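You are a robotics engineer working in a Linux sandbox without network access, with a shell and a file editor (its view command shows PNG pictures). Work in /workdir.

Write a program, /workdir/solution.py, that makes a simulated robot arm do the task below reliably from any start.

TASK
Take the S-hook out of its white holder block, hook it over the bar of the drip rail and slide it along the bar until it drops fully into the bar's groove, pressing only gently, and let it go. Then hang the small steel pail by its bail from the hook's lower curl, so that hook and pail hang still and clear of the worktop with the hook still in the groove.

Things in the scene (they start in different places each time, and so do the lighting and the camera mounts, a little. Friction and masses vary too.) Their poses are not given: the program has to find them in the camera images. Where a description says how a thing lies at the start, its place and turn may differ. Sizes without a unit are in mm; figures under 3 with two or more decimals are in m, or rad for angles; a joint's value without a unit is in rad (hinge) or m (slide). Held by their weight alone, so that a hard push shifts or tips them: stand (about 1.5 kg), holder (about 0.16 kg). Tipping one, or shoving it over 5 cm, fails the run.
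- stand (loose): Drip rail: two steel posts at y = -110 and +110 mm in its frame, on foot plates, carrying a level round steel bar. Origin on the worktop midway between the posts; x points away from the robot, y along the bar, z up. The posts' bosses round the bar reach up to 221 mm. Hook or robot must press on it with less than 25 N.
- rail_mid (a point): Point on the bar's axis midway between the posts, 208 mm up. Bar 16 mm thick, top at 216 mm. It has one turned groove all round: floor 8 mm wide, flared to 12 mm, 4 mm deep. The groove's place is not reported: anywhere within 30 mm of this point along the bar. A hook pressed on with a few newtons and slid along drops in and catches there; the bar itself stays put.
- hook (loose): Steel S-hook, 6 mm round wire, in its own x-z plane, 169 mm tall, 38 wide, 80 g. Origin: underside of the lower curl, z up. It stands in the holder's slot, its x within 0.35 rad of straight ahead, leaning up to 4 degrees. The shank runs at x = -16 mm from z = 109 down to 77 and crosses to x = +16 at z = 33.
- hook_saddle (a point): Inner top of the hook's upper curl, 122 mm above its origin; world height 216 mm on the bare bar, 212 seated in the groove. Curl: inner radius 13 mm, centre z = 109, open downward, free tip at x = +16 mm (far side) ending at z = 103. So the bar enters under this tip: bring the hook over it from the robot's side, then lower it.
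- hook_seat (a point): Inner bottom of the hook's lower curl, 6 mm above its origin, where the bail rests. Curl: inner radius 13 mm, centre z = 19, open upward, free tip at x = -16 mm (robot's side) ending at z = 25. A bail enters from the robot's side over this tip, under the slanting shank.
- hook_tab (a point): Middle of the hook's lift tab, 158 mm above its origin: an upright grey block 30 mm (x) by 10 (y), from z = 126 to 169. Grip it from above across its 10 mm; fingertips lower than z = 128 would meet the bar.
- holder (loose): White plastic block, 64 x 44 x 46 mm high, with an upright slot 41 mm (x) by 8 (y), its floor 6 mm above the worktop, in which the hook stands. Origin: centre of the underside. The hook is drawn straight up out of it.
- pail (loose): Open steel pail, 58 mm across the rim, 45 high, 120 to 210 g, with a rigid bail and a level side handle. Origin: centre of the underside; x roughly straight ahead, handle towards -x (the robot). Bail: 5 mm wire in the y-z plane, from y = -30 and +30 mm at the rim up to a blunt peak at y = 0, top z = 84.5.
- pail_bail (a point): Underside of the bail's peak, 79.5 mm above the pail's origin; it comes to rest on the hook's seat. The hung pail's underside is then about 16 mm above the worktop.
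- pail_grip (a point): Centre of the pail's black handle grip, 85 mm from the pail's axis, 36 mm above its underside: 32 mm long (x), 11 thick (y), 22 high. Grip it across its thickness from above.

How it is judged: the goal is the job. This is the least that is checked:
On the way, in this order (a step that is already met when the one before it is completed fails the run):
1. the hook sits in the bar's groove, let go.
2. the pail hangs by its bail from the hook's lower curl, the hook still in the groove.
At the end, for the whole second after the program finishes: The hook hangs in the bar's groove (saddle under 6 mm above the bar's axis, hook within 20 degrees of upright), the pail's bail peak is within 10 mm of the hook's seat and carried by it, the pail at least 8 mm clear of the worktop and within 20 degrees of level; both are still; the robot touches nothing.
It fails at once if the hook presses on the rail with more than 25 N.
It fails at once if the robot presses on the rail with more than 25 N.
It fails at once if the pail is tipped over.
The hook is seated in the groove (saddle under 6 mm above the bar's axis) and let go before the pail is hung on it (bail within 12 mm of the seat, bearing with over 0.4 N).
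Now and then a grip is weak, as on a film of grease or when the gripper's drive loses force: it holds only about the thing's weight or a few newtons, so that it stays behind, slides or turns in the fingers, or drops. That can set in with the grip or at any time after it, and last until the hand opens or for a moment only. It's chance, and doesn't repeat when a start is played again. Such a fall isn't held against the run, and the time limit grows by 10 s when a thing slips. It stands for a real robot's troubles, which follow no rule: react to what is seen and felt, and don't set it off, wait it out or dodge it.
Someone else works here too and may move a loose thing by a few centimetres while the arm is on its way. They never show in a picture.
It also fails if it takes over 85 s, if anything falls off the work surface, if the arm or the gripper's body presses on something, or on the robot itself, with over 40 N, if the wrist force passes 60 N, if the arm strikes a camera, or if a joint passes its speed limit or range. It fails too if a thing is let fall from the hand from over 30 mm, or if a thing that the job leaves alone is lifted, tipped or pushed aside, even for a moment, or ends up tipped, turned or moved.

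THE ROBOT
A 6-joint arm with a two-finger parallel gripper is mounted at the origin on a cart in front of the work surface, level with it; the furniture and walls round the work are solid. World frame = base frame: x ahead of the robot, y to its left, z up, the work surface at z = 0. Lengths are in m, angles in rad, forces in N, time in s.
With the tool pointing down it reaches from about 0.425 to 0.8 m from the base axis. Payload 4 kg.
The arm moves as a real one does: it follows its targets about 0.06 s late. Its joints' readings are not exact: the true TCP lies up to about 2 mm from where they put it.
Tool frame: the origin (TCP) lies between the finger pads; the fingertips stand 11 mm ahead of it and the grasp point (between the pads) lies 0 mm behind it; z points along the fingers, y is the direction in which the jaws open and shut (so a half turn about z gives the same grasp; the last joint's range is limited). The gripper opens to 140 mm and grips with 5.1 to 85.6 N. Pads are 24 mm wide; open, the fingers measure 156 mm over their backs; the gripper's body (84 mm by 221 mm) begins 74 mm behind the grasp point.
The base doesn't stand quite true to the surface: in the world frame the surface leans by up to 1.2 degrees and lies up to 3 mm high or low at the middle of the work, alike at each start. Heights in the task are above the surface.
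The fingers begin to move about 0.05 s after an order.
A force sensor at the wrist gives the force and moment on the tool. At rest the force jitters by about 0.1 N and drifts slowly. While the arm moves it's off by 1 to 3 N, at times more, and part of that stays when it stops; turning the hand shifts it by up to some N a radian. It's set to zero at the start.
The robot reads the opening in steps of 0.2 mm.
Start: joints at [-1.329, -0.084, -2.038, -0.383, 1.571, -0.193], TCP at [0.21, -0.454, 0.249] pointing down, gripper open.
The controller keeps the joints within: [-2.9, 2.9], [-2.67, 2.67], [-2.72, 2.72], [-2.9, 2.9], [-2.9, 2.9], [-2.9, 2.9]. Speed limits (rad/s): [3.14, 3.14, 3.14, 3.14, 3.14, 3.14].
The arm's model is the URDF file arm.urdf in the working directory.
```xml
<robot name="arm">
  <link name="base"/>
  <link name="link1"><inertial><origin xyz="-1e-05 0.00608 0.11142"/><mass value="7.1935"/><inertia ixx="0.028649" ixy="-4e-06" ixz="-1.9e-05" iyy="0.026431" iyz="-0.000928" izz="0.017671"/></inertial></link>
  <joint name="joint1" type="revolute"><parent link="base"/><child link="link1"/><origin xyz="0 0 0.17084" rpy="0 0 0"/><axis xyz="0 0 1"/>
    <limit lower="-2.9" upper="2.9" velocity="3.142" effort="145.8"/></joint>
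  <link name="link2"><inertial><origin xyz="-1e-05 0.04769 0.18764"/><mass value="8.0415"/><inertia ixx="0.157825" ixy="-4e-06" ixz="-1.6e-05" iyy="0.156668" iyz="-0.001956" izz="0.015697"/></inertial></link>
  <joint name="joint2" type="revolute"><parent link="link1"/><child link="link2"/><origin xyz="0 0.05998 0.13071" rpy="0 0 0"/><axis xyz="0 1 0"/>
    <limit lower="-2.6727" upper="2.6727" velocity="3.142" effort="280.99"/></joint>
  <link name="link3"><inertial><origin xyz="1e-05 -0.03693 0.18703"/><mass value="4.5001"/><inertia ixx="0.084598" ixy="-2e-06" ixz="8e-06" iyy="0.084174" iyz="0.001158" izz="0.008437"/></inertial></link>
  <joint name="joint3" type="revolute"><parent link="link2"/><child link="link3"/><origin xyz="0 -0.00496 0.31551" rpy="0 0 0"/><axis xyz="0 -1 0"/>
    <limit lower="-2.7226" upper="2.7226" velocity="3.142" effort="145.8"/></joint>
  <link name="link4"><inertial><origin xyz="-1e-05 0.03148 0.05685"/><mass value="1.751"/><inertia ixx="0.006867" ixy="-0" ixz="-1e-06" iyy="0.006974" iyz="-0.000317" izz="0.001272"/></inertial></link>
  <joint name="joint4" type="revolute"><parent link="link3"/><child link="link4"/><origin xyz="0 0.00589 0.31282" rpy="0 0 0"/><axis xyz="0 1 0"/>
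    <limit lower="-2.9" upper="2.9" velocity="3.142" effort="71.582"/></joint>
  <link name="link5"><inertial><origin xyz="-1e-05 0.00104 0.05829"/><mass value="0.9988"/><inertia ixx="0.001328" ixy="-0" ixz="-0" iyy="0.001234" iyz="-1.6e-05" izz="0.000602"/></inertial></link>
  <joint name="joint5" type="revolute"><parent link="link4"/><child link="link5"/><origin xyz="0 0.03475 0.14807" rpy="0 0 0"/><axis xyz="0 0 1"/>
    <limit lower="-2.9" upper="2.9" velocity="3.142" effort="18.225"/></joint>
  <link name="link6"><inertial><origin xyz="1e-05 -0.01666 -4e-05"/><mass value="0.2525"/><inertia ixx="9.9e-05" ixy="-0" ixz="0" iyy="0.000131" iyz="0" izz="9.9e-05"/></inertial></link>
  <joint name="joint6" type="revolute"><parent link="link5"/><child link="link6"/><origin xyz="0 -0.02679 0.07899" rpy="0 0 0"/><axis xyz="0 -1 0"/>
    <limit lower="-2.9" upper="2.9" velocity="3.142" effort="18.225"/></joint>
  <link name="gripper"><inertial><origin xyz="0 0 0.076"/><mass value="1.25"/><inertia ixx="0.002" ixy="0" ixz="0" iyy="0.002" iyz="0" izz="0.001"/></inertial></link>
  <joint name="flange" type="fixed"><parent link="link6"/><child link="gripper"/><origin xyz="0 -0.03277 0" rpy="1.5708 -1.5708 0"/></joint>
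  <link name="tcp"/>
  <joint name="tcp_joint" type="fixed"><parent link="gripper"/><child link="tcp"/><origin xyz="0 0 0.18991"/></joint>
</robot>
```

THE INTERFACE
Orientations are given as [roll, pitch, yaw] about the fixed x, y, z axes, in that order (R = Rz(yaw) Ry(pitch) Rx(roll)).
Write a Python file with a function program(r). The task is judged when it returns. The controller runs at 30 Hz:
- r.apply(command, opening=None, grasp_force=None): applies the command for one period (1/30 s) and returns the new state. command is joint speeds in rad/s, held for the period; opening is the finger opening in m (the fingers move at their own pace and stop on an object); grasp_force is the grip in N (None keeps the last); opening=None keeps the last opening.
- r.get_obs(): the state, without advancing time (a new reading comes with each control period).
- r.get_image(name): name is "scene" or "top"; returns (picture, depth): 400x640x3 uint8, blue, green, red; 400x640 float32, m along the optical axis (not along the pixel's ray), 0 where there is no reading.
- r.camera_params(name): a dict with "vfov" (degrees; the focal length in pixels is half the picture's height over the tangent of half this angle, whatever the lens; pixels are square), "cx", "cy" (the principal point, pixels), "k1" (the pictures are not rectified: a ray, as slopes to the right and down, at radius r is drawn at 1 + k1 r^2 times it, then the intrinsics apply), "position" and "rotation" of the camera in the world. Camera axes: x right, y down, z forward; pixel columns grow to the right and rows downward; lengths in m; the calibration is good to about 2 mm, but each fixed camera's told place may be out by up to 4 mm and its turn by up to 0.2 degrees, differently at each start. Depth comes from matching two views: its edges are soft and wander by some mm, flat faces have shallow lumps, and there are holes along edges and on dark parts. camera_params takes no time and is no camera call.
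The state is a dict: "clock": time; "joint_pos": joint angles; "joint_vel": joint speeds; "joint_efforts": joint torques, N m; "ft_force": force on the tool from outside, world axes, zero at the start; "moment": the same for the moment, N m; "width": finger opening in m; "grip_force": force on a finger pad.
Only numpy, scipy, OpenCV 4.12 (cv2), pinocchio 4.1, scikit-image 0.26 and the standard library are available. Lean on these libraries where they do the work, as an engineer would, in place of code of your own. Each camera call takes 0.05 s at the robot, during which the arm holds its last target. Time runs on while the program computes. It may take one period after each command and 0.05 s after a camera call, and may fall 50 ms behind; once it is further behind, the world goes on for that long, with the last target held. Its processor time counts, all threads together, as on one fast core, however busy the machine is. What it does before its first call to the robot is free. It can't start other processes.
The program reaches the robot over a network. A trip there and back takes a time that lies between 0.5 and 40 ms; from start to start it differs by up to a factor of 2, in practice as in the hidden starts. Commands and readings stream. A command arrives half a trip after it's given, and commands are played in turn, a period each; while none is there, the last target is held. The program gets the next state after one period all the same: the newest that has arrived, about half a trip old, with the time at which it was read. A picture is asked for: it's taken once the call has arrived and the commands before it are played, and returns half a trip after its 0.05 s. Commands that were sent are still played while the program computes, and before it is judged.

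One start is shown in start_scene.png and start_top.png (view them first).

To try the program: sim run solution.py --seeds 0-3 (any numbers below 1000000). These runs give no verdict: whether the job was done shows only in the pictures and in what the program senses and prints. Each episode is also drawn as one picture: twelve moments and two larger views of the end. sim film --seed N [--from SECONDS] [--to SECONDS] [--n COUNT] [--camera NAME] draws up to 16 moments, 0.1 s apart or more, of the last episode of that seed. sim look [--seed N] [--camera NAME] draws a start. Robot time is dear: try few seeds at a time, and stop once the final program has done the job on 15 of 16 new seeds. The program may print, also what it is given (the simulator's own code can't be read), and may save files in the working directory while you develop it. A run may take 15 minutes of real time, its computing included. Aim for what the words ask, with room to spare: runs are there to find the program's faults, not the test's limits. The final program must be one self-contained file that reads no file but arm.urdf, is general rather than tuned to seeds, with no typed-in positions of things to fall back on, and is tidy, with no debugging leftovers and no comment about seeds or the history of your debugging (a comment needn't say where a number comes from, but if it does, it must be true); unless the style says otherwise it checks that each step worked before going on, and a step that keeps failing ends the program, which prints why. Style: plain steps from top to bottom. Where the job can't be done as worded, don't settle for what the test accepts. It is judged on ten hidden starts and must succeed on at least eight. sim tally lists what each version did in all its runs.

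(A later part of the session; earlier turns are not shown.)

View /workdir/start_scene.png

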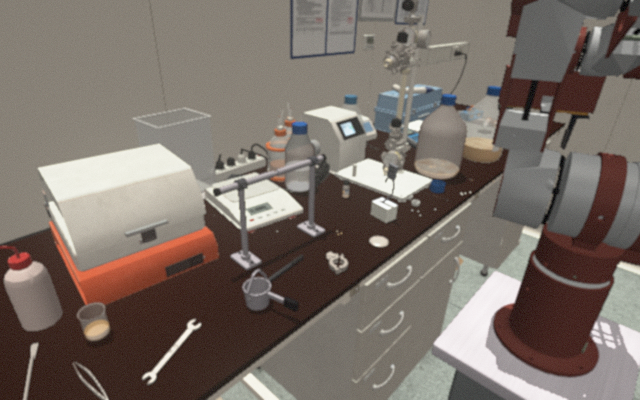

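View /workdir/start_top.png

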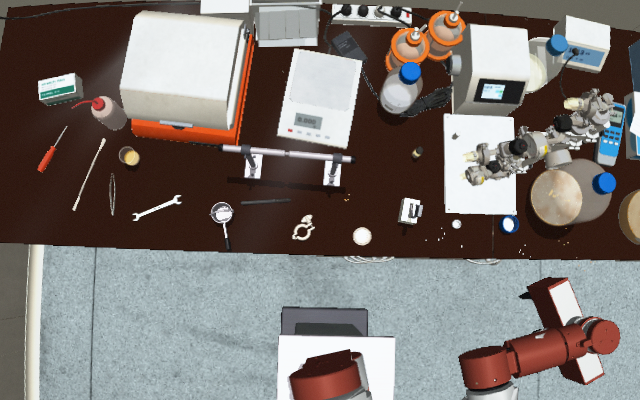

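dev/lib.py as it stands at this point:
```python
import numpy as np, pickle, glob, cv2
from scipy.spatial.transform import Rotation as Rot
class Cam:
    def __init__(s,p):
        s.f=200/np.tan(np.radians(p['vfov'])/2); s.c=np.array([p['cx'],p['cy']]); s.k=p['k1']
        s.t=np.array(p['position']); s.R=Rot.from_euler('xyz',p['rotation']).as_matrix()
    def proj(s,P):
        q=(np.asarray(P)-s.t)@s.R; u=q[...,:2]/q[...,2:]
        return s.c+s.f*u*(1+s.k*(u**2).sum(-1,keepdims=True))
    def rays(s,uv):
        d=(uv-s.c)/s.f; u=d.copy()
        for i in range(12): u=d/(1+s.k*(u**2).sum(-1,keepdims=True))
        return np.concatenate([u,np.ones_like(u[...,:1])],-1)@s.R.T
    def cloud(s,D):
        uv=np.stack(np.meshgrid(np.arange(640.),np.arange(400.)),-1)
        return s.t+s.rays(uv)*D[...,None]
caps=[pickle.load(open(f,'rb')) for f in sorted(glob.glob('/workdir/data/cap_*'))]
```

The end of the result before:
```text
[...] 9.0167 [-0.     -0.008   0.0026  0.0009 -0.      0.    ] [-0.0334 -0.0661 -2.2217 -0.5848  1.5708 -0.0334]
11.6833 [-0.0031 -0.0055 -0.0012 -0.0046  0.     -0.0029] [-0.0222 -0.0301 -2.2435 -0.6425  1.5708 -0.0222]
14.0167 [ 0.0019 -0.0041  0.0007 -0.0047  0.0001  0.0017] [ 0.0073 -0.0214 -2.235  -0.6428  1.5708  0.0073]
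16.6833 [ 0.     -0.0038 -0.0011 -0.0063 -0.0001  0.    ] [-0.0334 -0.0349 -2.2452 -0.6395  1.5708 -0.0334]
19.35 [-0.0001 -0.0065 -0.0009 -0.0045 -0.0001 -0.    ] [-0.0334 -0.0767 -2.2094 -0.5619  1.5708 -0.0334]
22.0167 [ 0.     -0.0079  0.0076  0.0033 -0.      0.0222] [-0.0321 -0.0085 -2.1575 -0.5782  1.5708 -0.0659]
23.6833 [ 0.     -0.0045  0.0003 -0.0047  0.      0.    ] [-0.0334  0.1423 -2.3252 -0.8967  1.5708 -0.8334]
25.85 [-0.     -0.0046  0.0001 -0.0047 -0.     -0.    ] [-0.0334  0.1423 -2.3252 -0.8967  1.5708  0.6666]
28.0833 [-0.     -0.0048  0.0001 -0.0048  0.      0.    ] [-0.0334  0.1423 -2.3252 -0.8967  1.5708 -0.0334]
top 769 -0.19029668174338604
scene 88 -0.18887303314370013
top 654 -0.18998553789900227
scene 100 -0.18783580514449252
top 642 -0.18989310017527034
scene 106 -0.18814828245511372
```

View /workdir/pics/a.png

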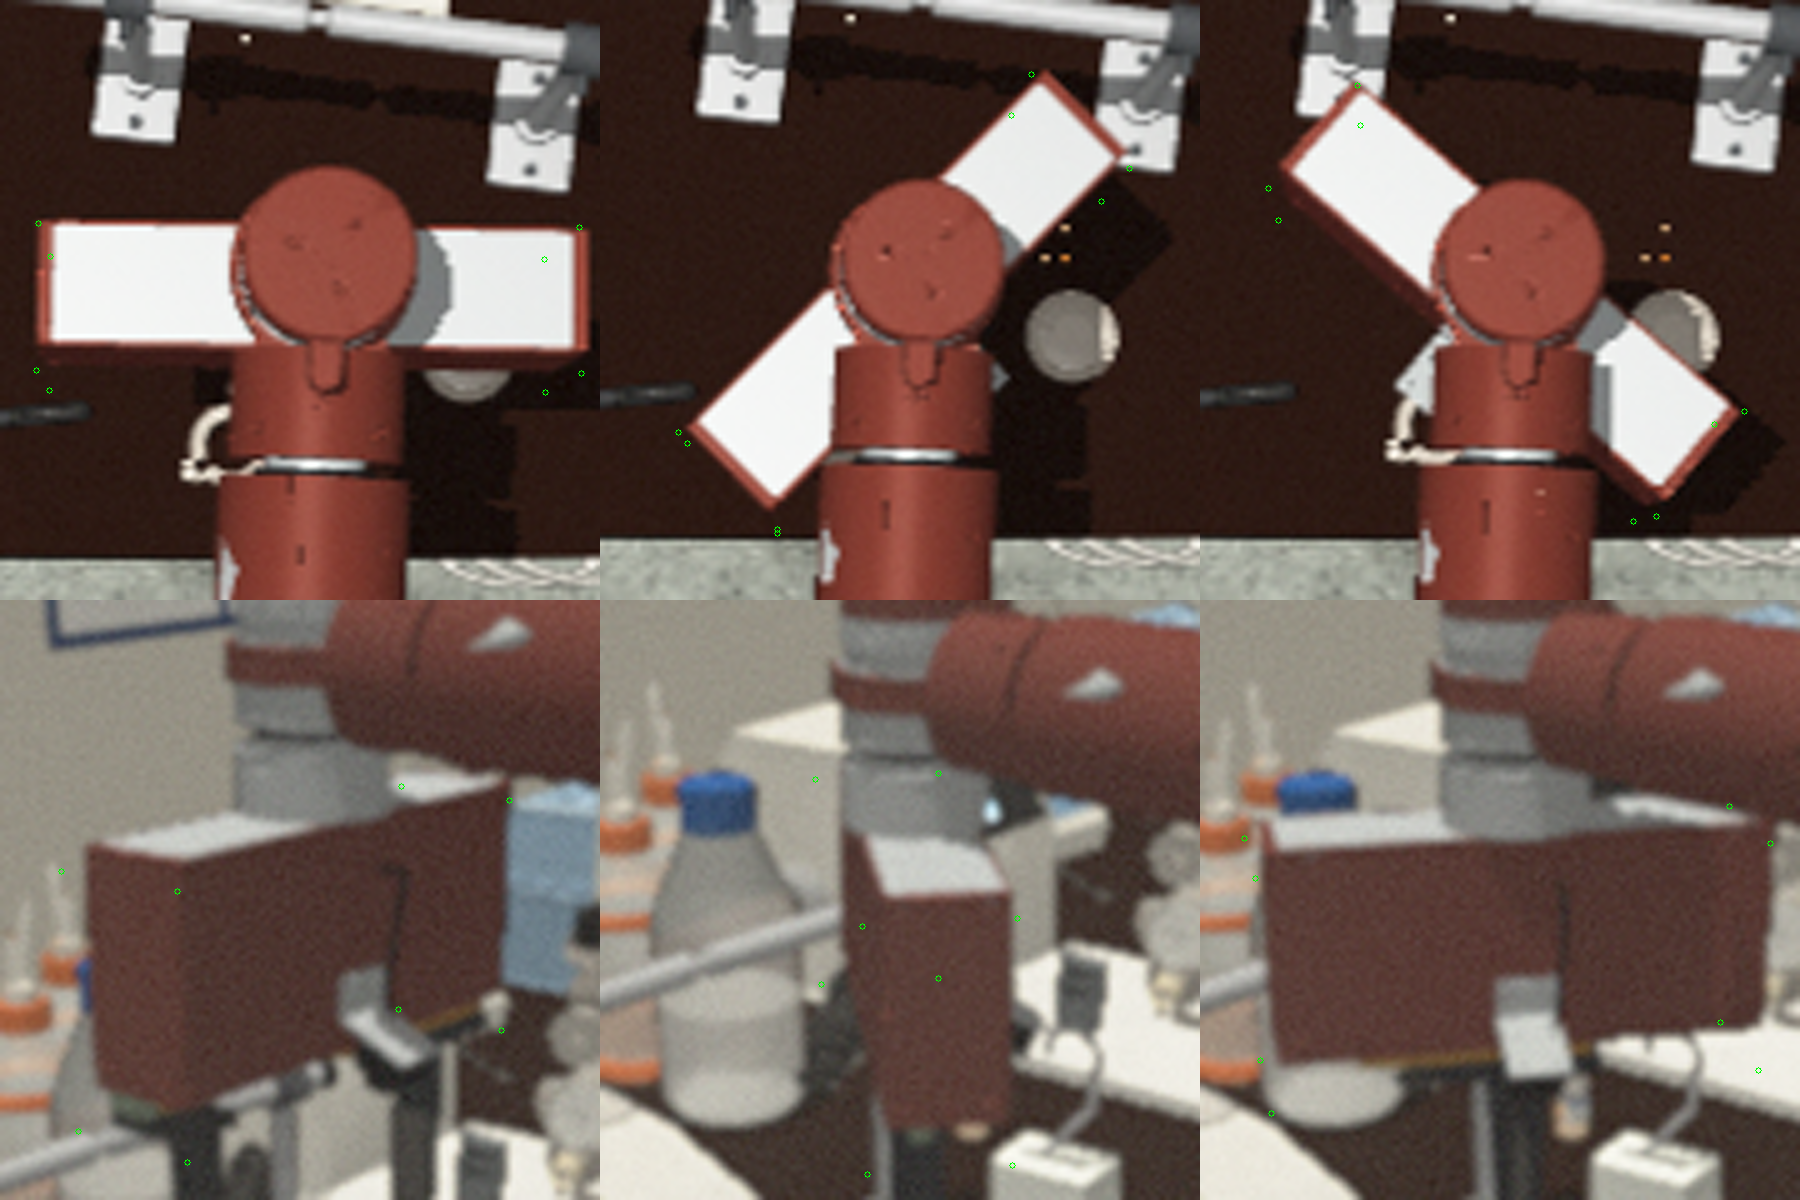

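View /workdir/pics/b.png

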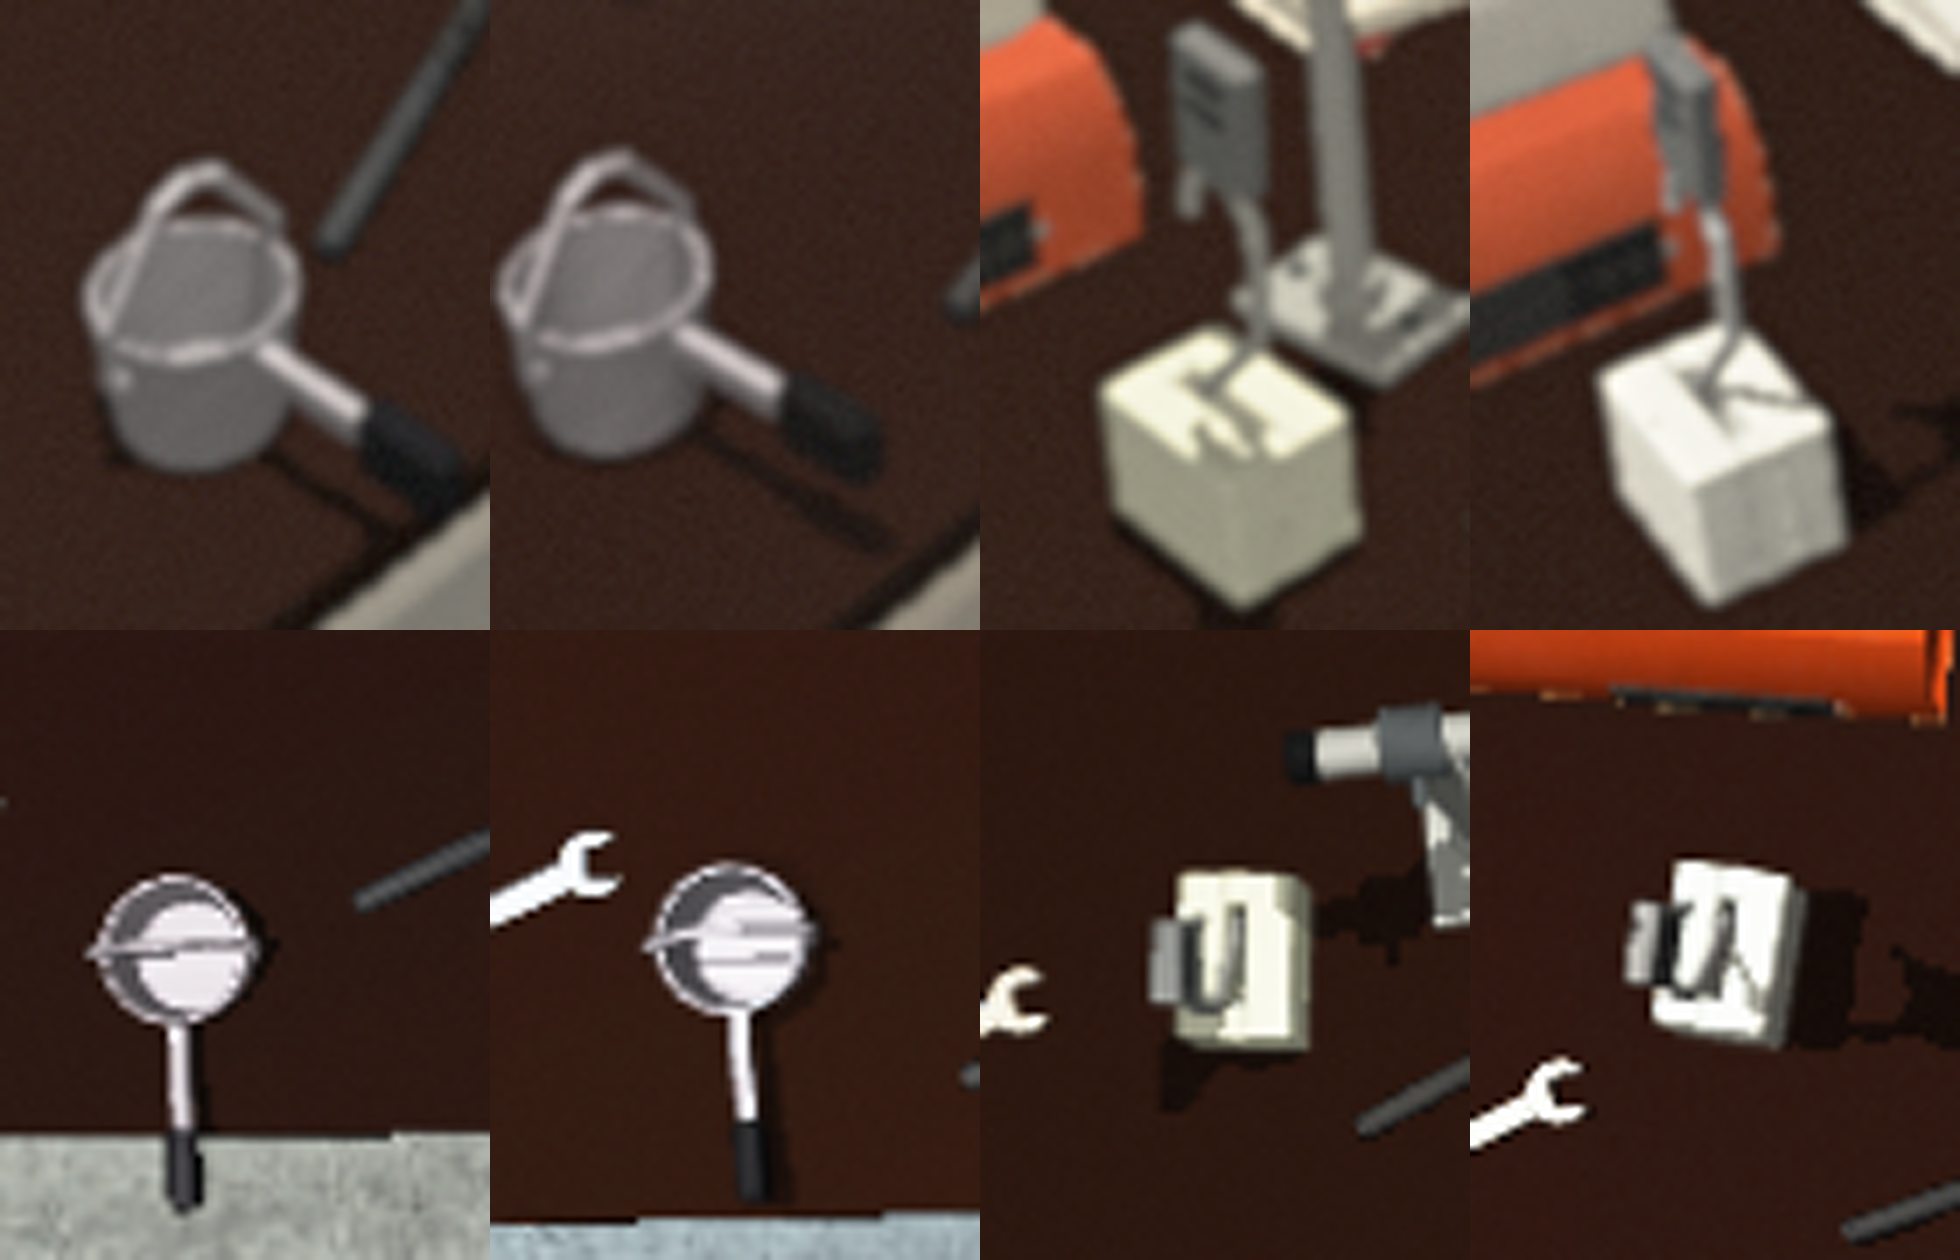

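```bash
cd /workdir/dev; cat > vis.py <<'E'
import cv2
import numpy as np
import pinocchio as pin
from scipy.ndimage import gaussian_filter1d, maximum_filter

MM = 1e-3
RNG = np.random.default_rng(0)


def pose(xyz=(0, 0, 0), rpy=(0, 0, 0)):
    return pin.SE3(pin.rpy.rpyToMatrix(np.array(rpy, float)), np.array(xyz, float))


def carry(frame, points):
    """Points given in `frame`, expressed in its parent."""
    return points @ frame.rotation.T + frame.translation


def unit(v):
    return v / (np.linalg.norm(v, axis=-1, keepdims=True) + 1e-12)


# ---------------------------------------------------------------- shapes

class Shape:
    """Outline samples of a thing, and the solids that can hide them. Built in mm."""

    def __init__(self):
        self.samples = np.zeros((0, 7))  # point, tangent, signed wire radius
        self.solids = []

    def wire(self, corners, radius=0.0, spacing=4.0):
        corners = np.array(corners, float)
        for a, b in zip(corners[:-1], corners[1:]):
            n = max(1, round(np.linalg.norm(b - a) / spacing))
            points = a + np.outer((np.arange(n) + 0.5) / n, b - a)
            for side in {radius, -radius}:
                rest = np.tile([*unit(b - a), side * MM], (n, 1))
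                self.samples = np.vstack([self.samples, np.hstack([points * MM, rest])])
        return self

    def box(self, centre, size, spacing=4.0):
        centre, half = np.array(centre, float), np.array(size) / 2
        for axis in range(3):
            for signs in ((-1, -1), (-1, 1), (1, -1), (1, 1)):
                ends = [centre + half * np.insert(signs, axis, end) for end in (-1, 1)]
                self.wire(ends, spacing=spacing)
        return self.block(centre, size)

    def block(self, centre, size):
        self.solids.append(lambda p: (np.abs(p - centre) < np.array(size) / 2 - 0.1).all(-1))
        return self

    def drum(self, radius, low, high):
        self.solids.append(lambda p: (np.hypot(p[..., 0], p[..., 1]) < radius)
                           & (p[..., 2] > low) & (p[..., 2] < high))
        return self

    def outline(self, eye):
        """Points and tangents of the outline seen from `eye`, all in the thing's frame."""
        points, tangents, radius = np.split(self.samples, [3, 6], axis=1)
        sight = unit(eye - points)
        across = np.cross(tangents, sight)
        points = points + radius * unit(across)
        ray = points[:, None] / MM + sight[:, None] * np.geomspace(1, 120, 16)[:, None]
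        seen = np.linalg.norm(across, axis=1) > 0.35
        for inside in self.solids:
            seen &= ~inside(ray).any(1)
        return points[seen], tangents[seen]


def curl(height, start, end):
    angles = np.radians(np.linspace(start, end, 9))
    return [(16 * np.cos(a), 0, height + 16 * np.sin(a)) for a in angles]


def ring(radius, height):
    return [(radius * np.cos(a), radius * np.sin(a), height) for a in np.linspace(0, 2 * np.pi, 37)]


def hook_shape():
    wire = [(16, 0, 103), *curl(109, 0, 180), (-16, 0, 77), (16, 0, 33), *curl(19, 0, -180), (-16, 0, 25)]
    return Shape().wire(wire, 3, spacing=3).box((0, 0, 147.5), (30, 10, 43), spacing=3)


def pail_shape(rb=24,rt=28,rr=1.5,zr=44,by=16,bz=71,sw=6,sh=10,sz=36):
    shape = Shape().wire(ring(rt, zr), rr).wire(ring(rb, 0)).drum(rb-.2, 0, 42)
    shape.wire([(0, 0, 4), (0, 0, 22)], rb+(rt-rb)*.3, spacing=3).wire([(0, 0, 22), (0, 0, 40)], rb+(rt-rb)*.7, spacing=3)
    shape.wire([(0, -30, 45), (0, -by, bz), (0, 0, 82), (0, by, bz), (0, 30, 45)], 2.5, spacing=3)
    return shape.box((-49, 0, sz), (40, sw, sh), spacing=3).box((-85, 0, 36), (32, 11, 22))


def stand_shape(fx=70,fy=46,fz=6,pr=7,br=13,bl=11):
    shape = Shape().wire([(0, -95, 208), (0, 95, 208)], 8, spacing=6)
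    for y in (-110, 110):
        shape.wire([(0, y, 20), (0, y, 190)], pr, spacing=8).box((0, y, fz/2), (fx, fy, fz), spacing=6)
        shape.wire([(0, y - bl, 208), (0, y + bl, 208)], br)
    return shape


def hand_shape(px=23.5,py=106,bx=50,by=221,bz=-90,tz=-190):
    shape = Shape().box((0, 0, (tz+bz)/2), (bx, by, bz-tz), spacing=8).drum(38, -280, -190)
    return shape.wire([(-px, -py, tz), (px, -py, tz), (px, py, tz), (-px, py, tz), (-px, -py, tz)])


# ---------------------------------------------------------------- cameras

class Camera:
    def __init__(self, params):
        self.focal = 200 / np.tan(np.radians(params["vfov"]) / 2)
        self.centre = np.array([params["cx"], params["cy"]])
        self.k1 = params["k1"]
        self.frame = pose(params["position"], params["rotation"])
        drawn = ((np.dstack(np.meshgrid(np.arange(640), np.arange(400))) - self.centre) / self.focal).astype(np.float32)
        radius = np.linspace(0, 1.1, 200)
        bend = np.interp(np.hypot(drawn[..., 0], drawn[..., 1]), radius * (1 + self.k1 * radius**2), 1 + self.k1 * radius**2)
        self.rays = np.dstack([drawn / bend[..., None], np.ones((400, 640))]).astype(np.float32)

    def project(self, points):
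        local = carry(self.frame.inverse(), points)
        slopes = local[..., :2] / local[..., 2:]
        bend = 1 + self.k1 * (slopes**2).sum(-1, keepdims=True)
        return self.centre + self.focal * slopes * bend, local[..., 2]


class View:
    def __init__(self, camera, picture, depth, before=None):
        self.camera, self.picture, self.depth, self.before = camera, picture, depth, before

    def cloud(self):
        valid = self.depth > 0
        return carry(self.camera.frame, self.camera.rays[valid] * self.depth[valid, None])


def sample(picture, pixels, how=cv2.INTER_CUBIC):
    return cv2.remap(picture, pixels.astype(np.float32), None, how, borderMode=cv2.BORDER_REPLICATE)


STEP = 0.2  # pixels between the samples of an edge profile


def edge_profiles(view, shape, place, values, spread, reach):
    """Edge strength across each visible outline sample, and how the sample moves with each value."""
    frame, camera = place(values), view.camera
    points, tangents = shape.outline(frame.actInv(camera.frame.translation))
    pixels, depth = camera.project(carry(frame, points))
    measured = sample(view.depth, pixels[None], cv2.INTER_NEAREST)[0]
    seen = (measured == 0) | (measured > depth - 0.045)
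    seen[0] = True
    points, tangents, pixels = points[seen], tangents[seen], pixels[seen]
    along = unit(camera.project(carry(frame, points + tangents * MM))[0] - pixels)
    normals = along[:, ::-1] * (1, -1)
    moved = [camera.project(carry(place(values + d), points))[0] for d in np.diag(spread * 0.01)]
    motion = ((np.array(moved) - pixels) * normals).sum(-1) / 0.01
    lines = pixels[:, None] + normals[:, None] * (np.arange(-reach - 3, reach + 4) * STEP)[:, None]

    def contrast(colours):
        step = colours[:, 6:] - colours[:, :-6]
        return np.sqrt(np.einsum("ijk,ijk->ij", step, step) / 3)

    colours = sample(view.picture, lines)
    strength = contrast(colours)
    if view.before is not None:
        strength = np.minimum(strength, contrast(colours - sample(view.before, lines)))
    return np.log1p(strength / 12), motion


def fit(views, shape, place, spread, rounds=((1.0, 1.0), (0.5, 0.3), (0.2, 0.1))):
    """Lay a shape's outline on the pictures' edges by a shrinking random search."""
    spread = np.array(spread, float)
    best = np.zeros(len(spread))
    for blur, width in rounds:
        reach = 40 if width < 0.5 else 90
        parts = [edge_profiles(v, shape, place, best * spread, spread, reach) for v in views]
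        profiles = gaussian_filter1d(np.vstack([p for p, _ in parts]), blur / STEP, axis=1)
        motion = np.hstack([m for _, m in parts]).astype(np.float32)
        middle = np.arange(len(profiles)) * profiles.shape[1] + reach
        mean, cover = np.zeros(len(spread)), np.eye(len(spread)) * (width / 2) ** 2
        for count in (600, 250, 150, 150, 150):
            tries = RNG.multivariate_normal(mean, cover, count, method="cholesky").astype(np.float32)
            tries[0] = mean
            shift = np.clip(np.rint(tries @ motion / STEP), -reach, reach).astype(np.int32)
            score = profiles.ravel()[middle + shift].mean(1) - 0.02 * ((best + tries) ** 2).sum(1)
            elite = tries[np.argsort(-score)[:15]]
            mean, cover = elite.mean(0), 1.5 * np.atleast_2d(np.cov(elite.T)) + 0.1 * cover
        best = best + mean
    shift = np.clip(np.rint(mean @ motion / STEP), -reach, reach).astype(np.int32)
    support = profiles.ravel()[middle + shift].mean() - profiles.mean()
    return place(best * spread), support


def nudge(frame, axes, pivot=(0, 0, 0)):
    """A placement that shifts (xyz) and turns (RPY) `frame` in its own axes about `pivot`."""
    def place(values):
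        twist = np.zeros(6)
        twist[["xyzRPY".index(a) for a in axes]] = values
        return frame * pose(twist[:3] + pivot, twist[3:]) * pose(-np.array(pivot))
    return place


def fit_plane(cloud):
    p = cloud[(cloud[:, 0] > 0.42) & (cloud[:, 0] < 0.8) & (np.abs(cloud[:, 1]) < 0.55)][::5]
    terms = np.c_[p[:, 0] - 0.55, p[:, 1], np.ones(len(p))]
    plane = np.zeros(3)
    for band in (0.02, 0.008, 0.005, 0.004, 0.004):
        near = np.abs(p[:, 2] - terms @ plane) < band
        plane = np.linalg.lstsq(terms[near], p[near, 2], rcond=None)[0]
    return plane


CELL = 0.004
AREA = np.array([[0.30, -0.45], [0.78, 0.55]])


def search(cloud, layers, yaws, count):
    """Likeliest places of a thing, from its footprints in a few height bands of the cloud."""
    size = np.rint((AREA[1] - AREA[0]) / CELL).astype(int)
    offsets = (np.dstack(np.mgrid[-40:41, -40:41]) * CELL / MM)
    scores = np.zeros((len(yaws), *size), np.float32)
    for low, high, footprint in layers:
        band = cloud[(cloud[:, 2] > low * MM) & (cloud[:, 2] < high * MM)]
        filled = np.minimum(np.histogram2d(band[:, 0], band[:, 1], size, AREA.T)[0], 2).astype(np.float32) / 2
        for score, yaw in zip(scores, yaws):
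            x, y = np.moveaxis(offsets @ pose(rpy=(0, 0, yaw)).rotation[:2, :2], -1, 0)
            inner = footprint(x, y).astype(np.uint8)
            margin = cv2.dilate(inner, np.ones((9, 9))) - cv2.dilate(inner, np.ones((3, 3)))
            score += cv2.filter2D(filled, -1, inner / inner.sum() - margin / margin.sum(), borderType=cv2.BORDER_CONSTANT)
    top = scores.max(0)
    peaks = np.argwhere(top == maximum_filter(top, 15))
    peaks = sorted(peaks, key=lambda p: -top[tuple(p)])[:count]
    return [(pose([*(AREA[0] + (p + 0.5) * CELL), 0], (0, 0, yaws[scores[:, p[0], p[1]].argmax()])),top[tuple(p)]) for p in peaks]

STAND_PRINT=[(196,225,lambda x,y:(abs(x)<8)&(abs(y)<125)),(70,170,lambda x,y:np.hypot(x,abs(y)-110)<10)]
HOLDER_PRINT=[(36,56,lambda x,y:(abs(x)<32)&(abs(y)<22))]
PAIL_PRINT=[(18,52,lambda x,y:(np.hypot(x,y)<29)|((abs(y)<5)&(x<0)&(x>-100)))]
E
cat > ov.py <<'E'
from vis import *
def overlay(view,items,size=90,z=6):
    pts=[view.camera.project(carry(T,s.outline(T.actInv(view.camera.frame.translation))[0]))[0] for s,T in items]
    pts=np.vstack(pts); c=(pts.min(0)+pts.max(0))/2; size=max(size,int(np.ptp(pts,axis=0).max()+10)); W=480; z=W/size
    o=c-size/2
    g=np.dstack(np.meshgrid(np.arange(W),np.arange(W)))/z+o
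    im=np.clip(sample(view.picture.astype(np.float32),g),0,255).astype(np.uint8)
    for p in (pts-o)*z: cv2.circle(im,(int(p[0]*8),int(p[1]*8)),8,(0,255,0),-1,cv2.LINE_AA,3)
    return im
def sheet(ims,n,fn):
    ims=ims+[ims[0]*0]*(-len(ims)%n)
    cv2.imwrite(fn,np.vstack([np.hstack(ims[i:i+n]) for i in range(0,len(ims),n)]))
def s6(T): return np.r_[T.translation*1e3,np.degrees(pin.rpy.matrixToRpy(T.rotation))].round(1)
np.set_printoptions(precision=3,suppress=True,linewidth=160)
E
cat > t1.py <<'E'
from ov import *
from lib import caps
import time,pickle
HOLDER=Shape().box((0,0,23),(64,44,46))
ims=[];keep=[]
for d in caps:
    V=[]
    for n in ('top','scene'):
        c=Camera(d[n+'_p']); v=View(c,np.mean([a[0] for a in d[n][:3]],0).astype(np.float32),d[n][0][1]); pl=fit_plane(v.cloud())
        c.frame=pose((.55,0,0))*pose((.55,0,pl[2]),(pl[1],-pl[0],0)).inverse()*c.frame; V.append(v)
    t=time.process_time(); cl=np.vstack([v.cloud() for v in V]); cl=cl[(cl[:,2]>.015)&(cl[:,2]<.23)]
    row={}
    for name,S,P in (('stand',stand_shape(),STAND_PRINT),('holder',HOLDER,HOLDER_PRINT),('pail',pail_shape(),PAIL_PRINT)):
        t=time.process_time(); C=search(cl,P,np.arange(-.48,.49,.06),3); t1=time.process_time()
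        print(name,s6(C[0][0]),[round(float(c[1]),2) for c in C],round(t1-t,3))
        for v in V:
            t1=time.process_time(); T,s=fit([v],S,nudge(C[0][0],'xyY'),(.01,.01,.06 if name=='stand' else .2)); print('   ',s6(T),round(s,2),round(time.process_time()-t1,3))
            row.setdefault(name,[]).append((v,T))
            if len(keep)<2: ims.append(overlay(v,[(S,T)],60))
    keep.append(row)
sheet(ims,4,'../pics/a.png'); pickle.dump(keep,open('../data/keep.pkl','wb'))
E
OMP_NUM_THREADS=1 python3 t1.py
```

View /workdir/pics/a.png

```text
stand [614.  60.   0.   0.  -0.   0.] [1.41, 0.87, 0.66] 0.149
    [612.9  59.8   0.    0.   -0.    1. ] 1.29 0.023
    [616.   61.9   0.    0.   -0.    1.1] 0.63 0.031
holder [ 482. -180.    0.    0.   -0.    0.] [0.73, 0.62, 0.57] 0.071
    [ 484.2 -186.9    0.     0.    -0.     9.8] 1.66 0.013
    [ 484.8 -182.4    0.     0.    -0.     8.7] 0.91 0.014
pail [442. 360.   0.   0.  -0.   0.] [0.7, 0.56, 0.55] 0.067
    [441.6 358.    0.    0.   -0.    1.4] 1.13 0.02
    [445.6 360.9   0.    0.    0.   -0.5] 0.44 0.022
stand [562.   24.    0.    0.    0.   -6.9] [1.22, 0.82, 0.6] 0.125
    [564.1  24.7   0.    0.    0.   -5.8] 1.36 0.017
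    [561.1  25.9   0.    0.    0.   -5.8] 0.66 0.025
holder [558.  380.    0.    0.    0.  -13.8] [0.91, 0.64, 0.48] 0.068
    [565.2 377.8   0.    0.    0.  -10.4] 1.23 0.012
    [560.3 380.    0.    0.    0.   -8.7] 1.03 0.013
pail [562.  380.    0.    0.   -0.   13.8] [0.65, 0.59, 0.55] 0.066
    [557.  377.    0.    0.   -0.   15.9] 0.24 0.022
    [571.3 379.7   0.    0.   -0.    6.9] 0.29 0.021
stand [586.  156.    0.    0.   -0.    6.9] [1.23, 0.85, 0.62] 0.134
    [583.4 162.2   0.    0.   -0.    6.2] 1.27 0.017
    [587.5 158.2   0.    0.   -0.    6.2] 0.58 0.021
holder [522. 360.   0.   0.  -0.   0.] [0.9, 0.55, 0.49] 0.065
    [520.1 362.6   0.    0.    0.   -0.8] 1.34 0.009
    [523.5 359.    0.    0.    0.   -2.2] 0.91 0.01
pail [526.  356.    0.    0.    0.  -27.5] [0.66, 0.65, 0.51] 0.059
    [525.5 362.5   0.    0.    0.  -18.1] 0.23 0.019
    [533.6 359.9   0.    0.    0.  -28.7] 0.22 0.034
stand [622.   40.    0.    0.    0.   -6.9] [1.3, 0.9, 0.76] 0.117
    [625.   46.1   0.    0.    0.   -6.8] 1.26 0.02
    [621.1  40.5   0.    0.    0.   -7.1] 0.65 0.024
holder [ 538.  -136.     0.     0.    -0.    13.8] [0.71, 0.64, 0.59] 0.063
    [ 545.1 -136.3    0.     0.    -0.     5.7] 1.53 0.011
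    [ 538.1 -139.6    0.     0.    -0.     6.4] 0.94 0.012
pail [546.  376.    0.    0.   -0.   17.2] [0.66, 0.57, 0.54] 0.066
    [549.6 374.9   0.    0.   -0.   13. ] 0.83 0.022
    [546.2 370.9   0.    0.   -0.   11.4] 0.44 0.02
stand [626.  108.    0.    0.    0.   -6.9] [1.26, 0.87, 0.74] 0.129
    [622.8 107.6   0.    0.    0.   -6. ] 1.3 0.017
    [628.  106.9   0.    0.    0.   -5.6] 0.66 0.023
holder [ 502.  -140.     0.     0.    -0.    13.8] [0.72, 0.59, 0.53] 0.056
    [ 501.  -143.9    0.     0.    -0.    12.6] 1.62 0.011
    [ 505.1 -142.9    0.     0.    -0.    14.5] 0.98 0.012
pail [474.  388.    0.    0.   -0.    3.4] [0.66, 0.55, 0.53] 0.068
    [473.7 388.1   0.    0.   -0.    3.7] 0.95 0.018
    [478.2 387.1   0.    0.   -0.    2.5] 0.45 0.02
stand [590.   84.    0.    0.    0.   -3.4] [1.23, 0.93, 0.78] 0.133
    [588.4  85.3   0.    0.    0.   -3. ] 1.39 0.019
    [594.3  84.5   0.    0.    0.   -2.9] 0.63 0.027
holder [ 550. -192.    0.    0.   -0.    0.] [0.67, 0.64, 0.55] 0.069
    [ 550.  -197.9    0.     0.     0.   -12.3] 1.42 0.011
    [ 554.2 -194.9    0.     0.     0.    -7.6] 0.85 0.013
pail [574.  288.    0.    0.    0.   -6.9] [0.7, 0.55, 0.48] 0.063
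    [570.4 286.2   0.    0.    0.   -8.1] 0.97 0.021
    [576.1 287.2   0.    0.    0.   -8. ] 0.44 0.022
```

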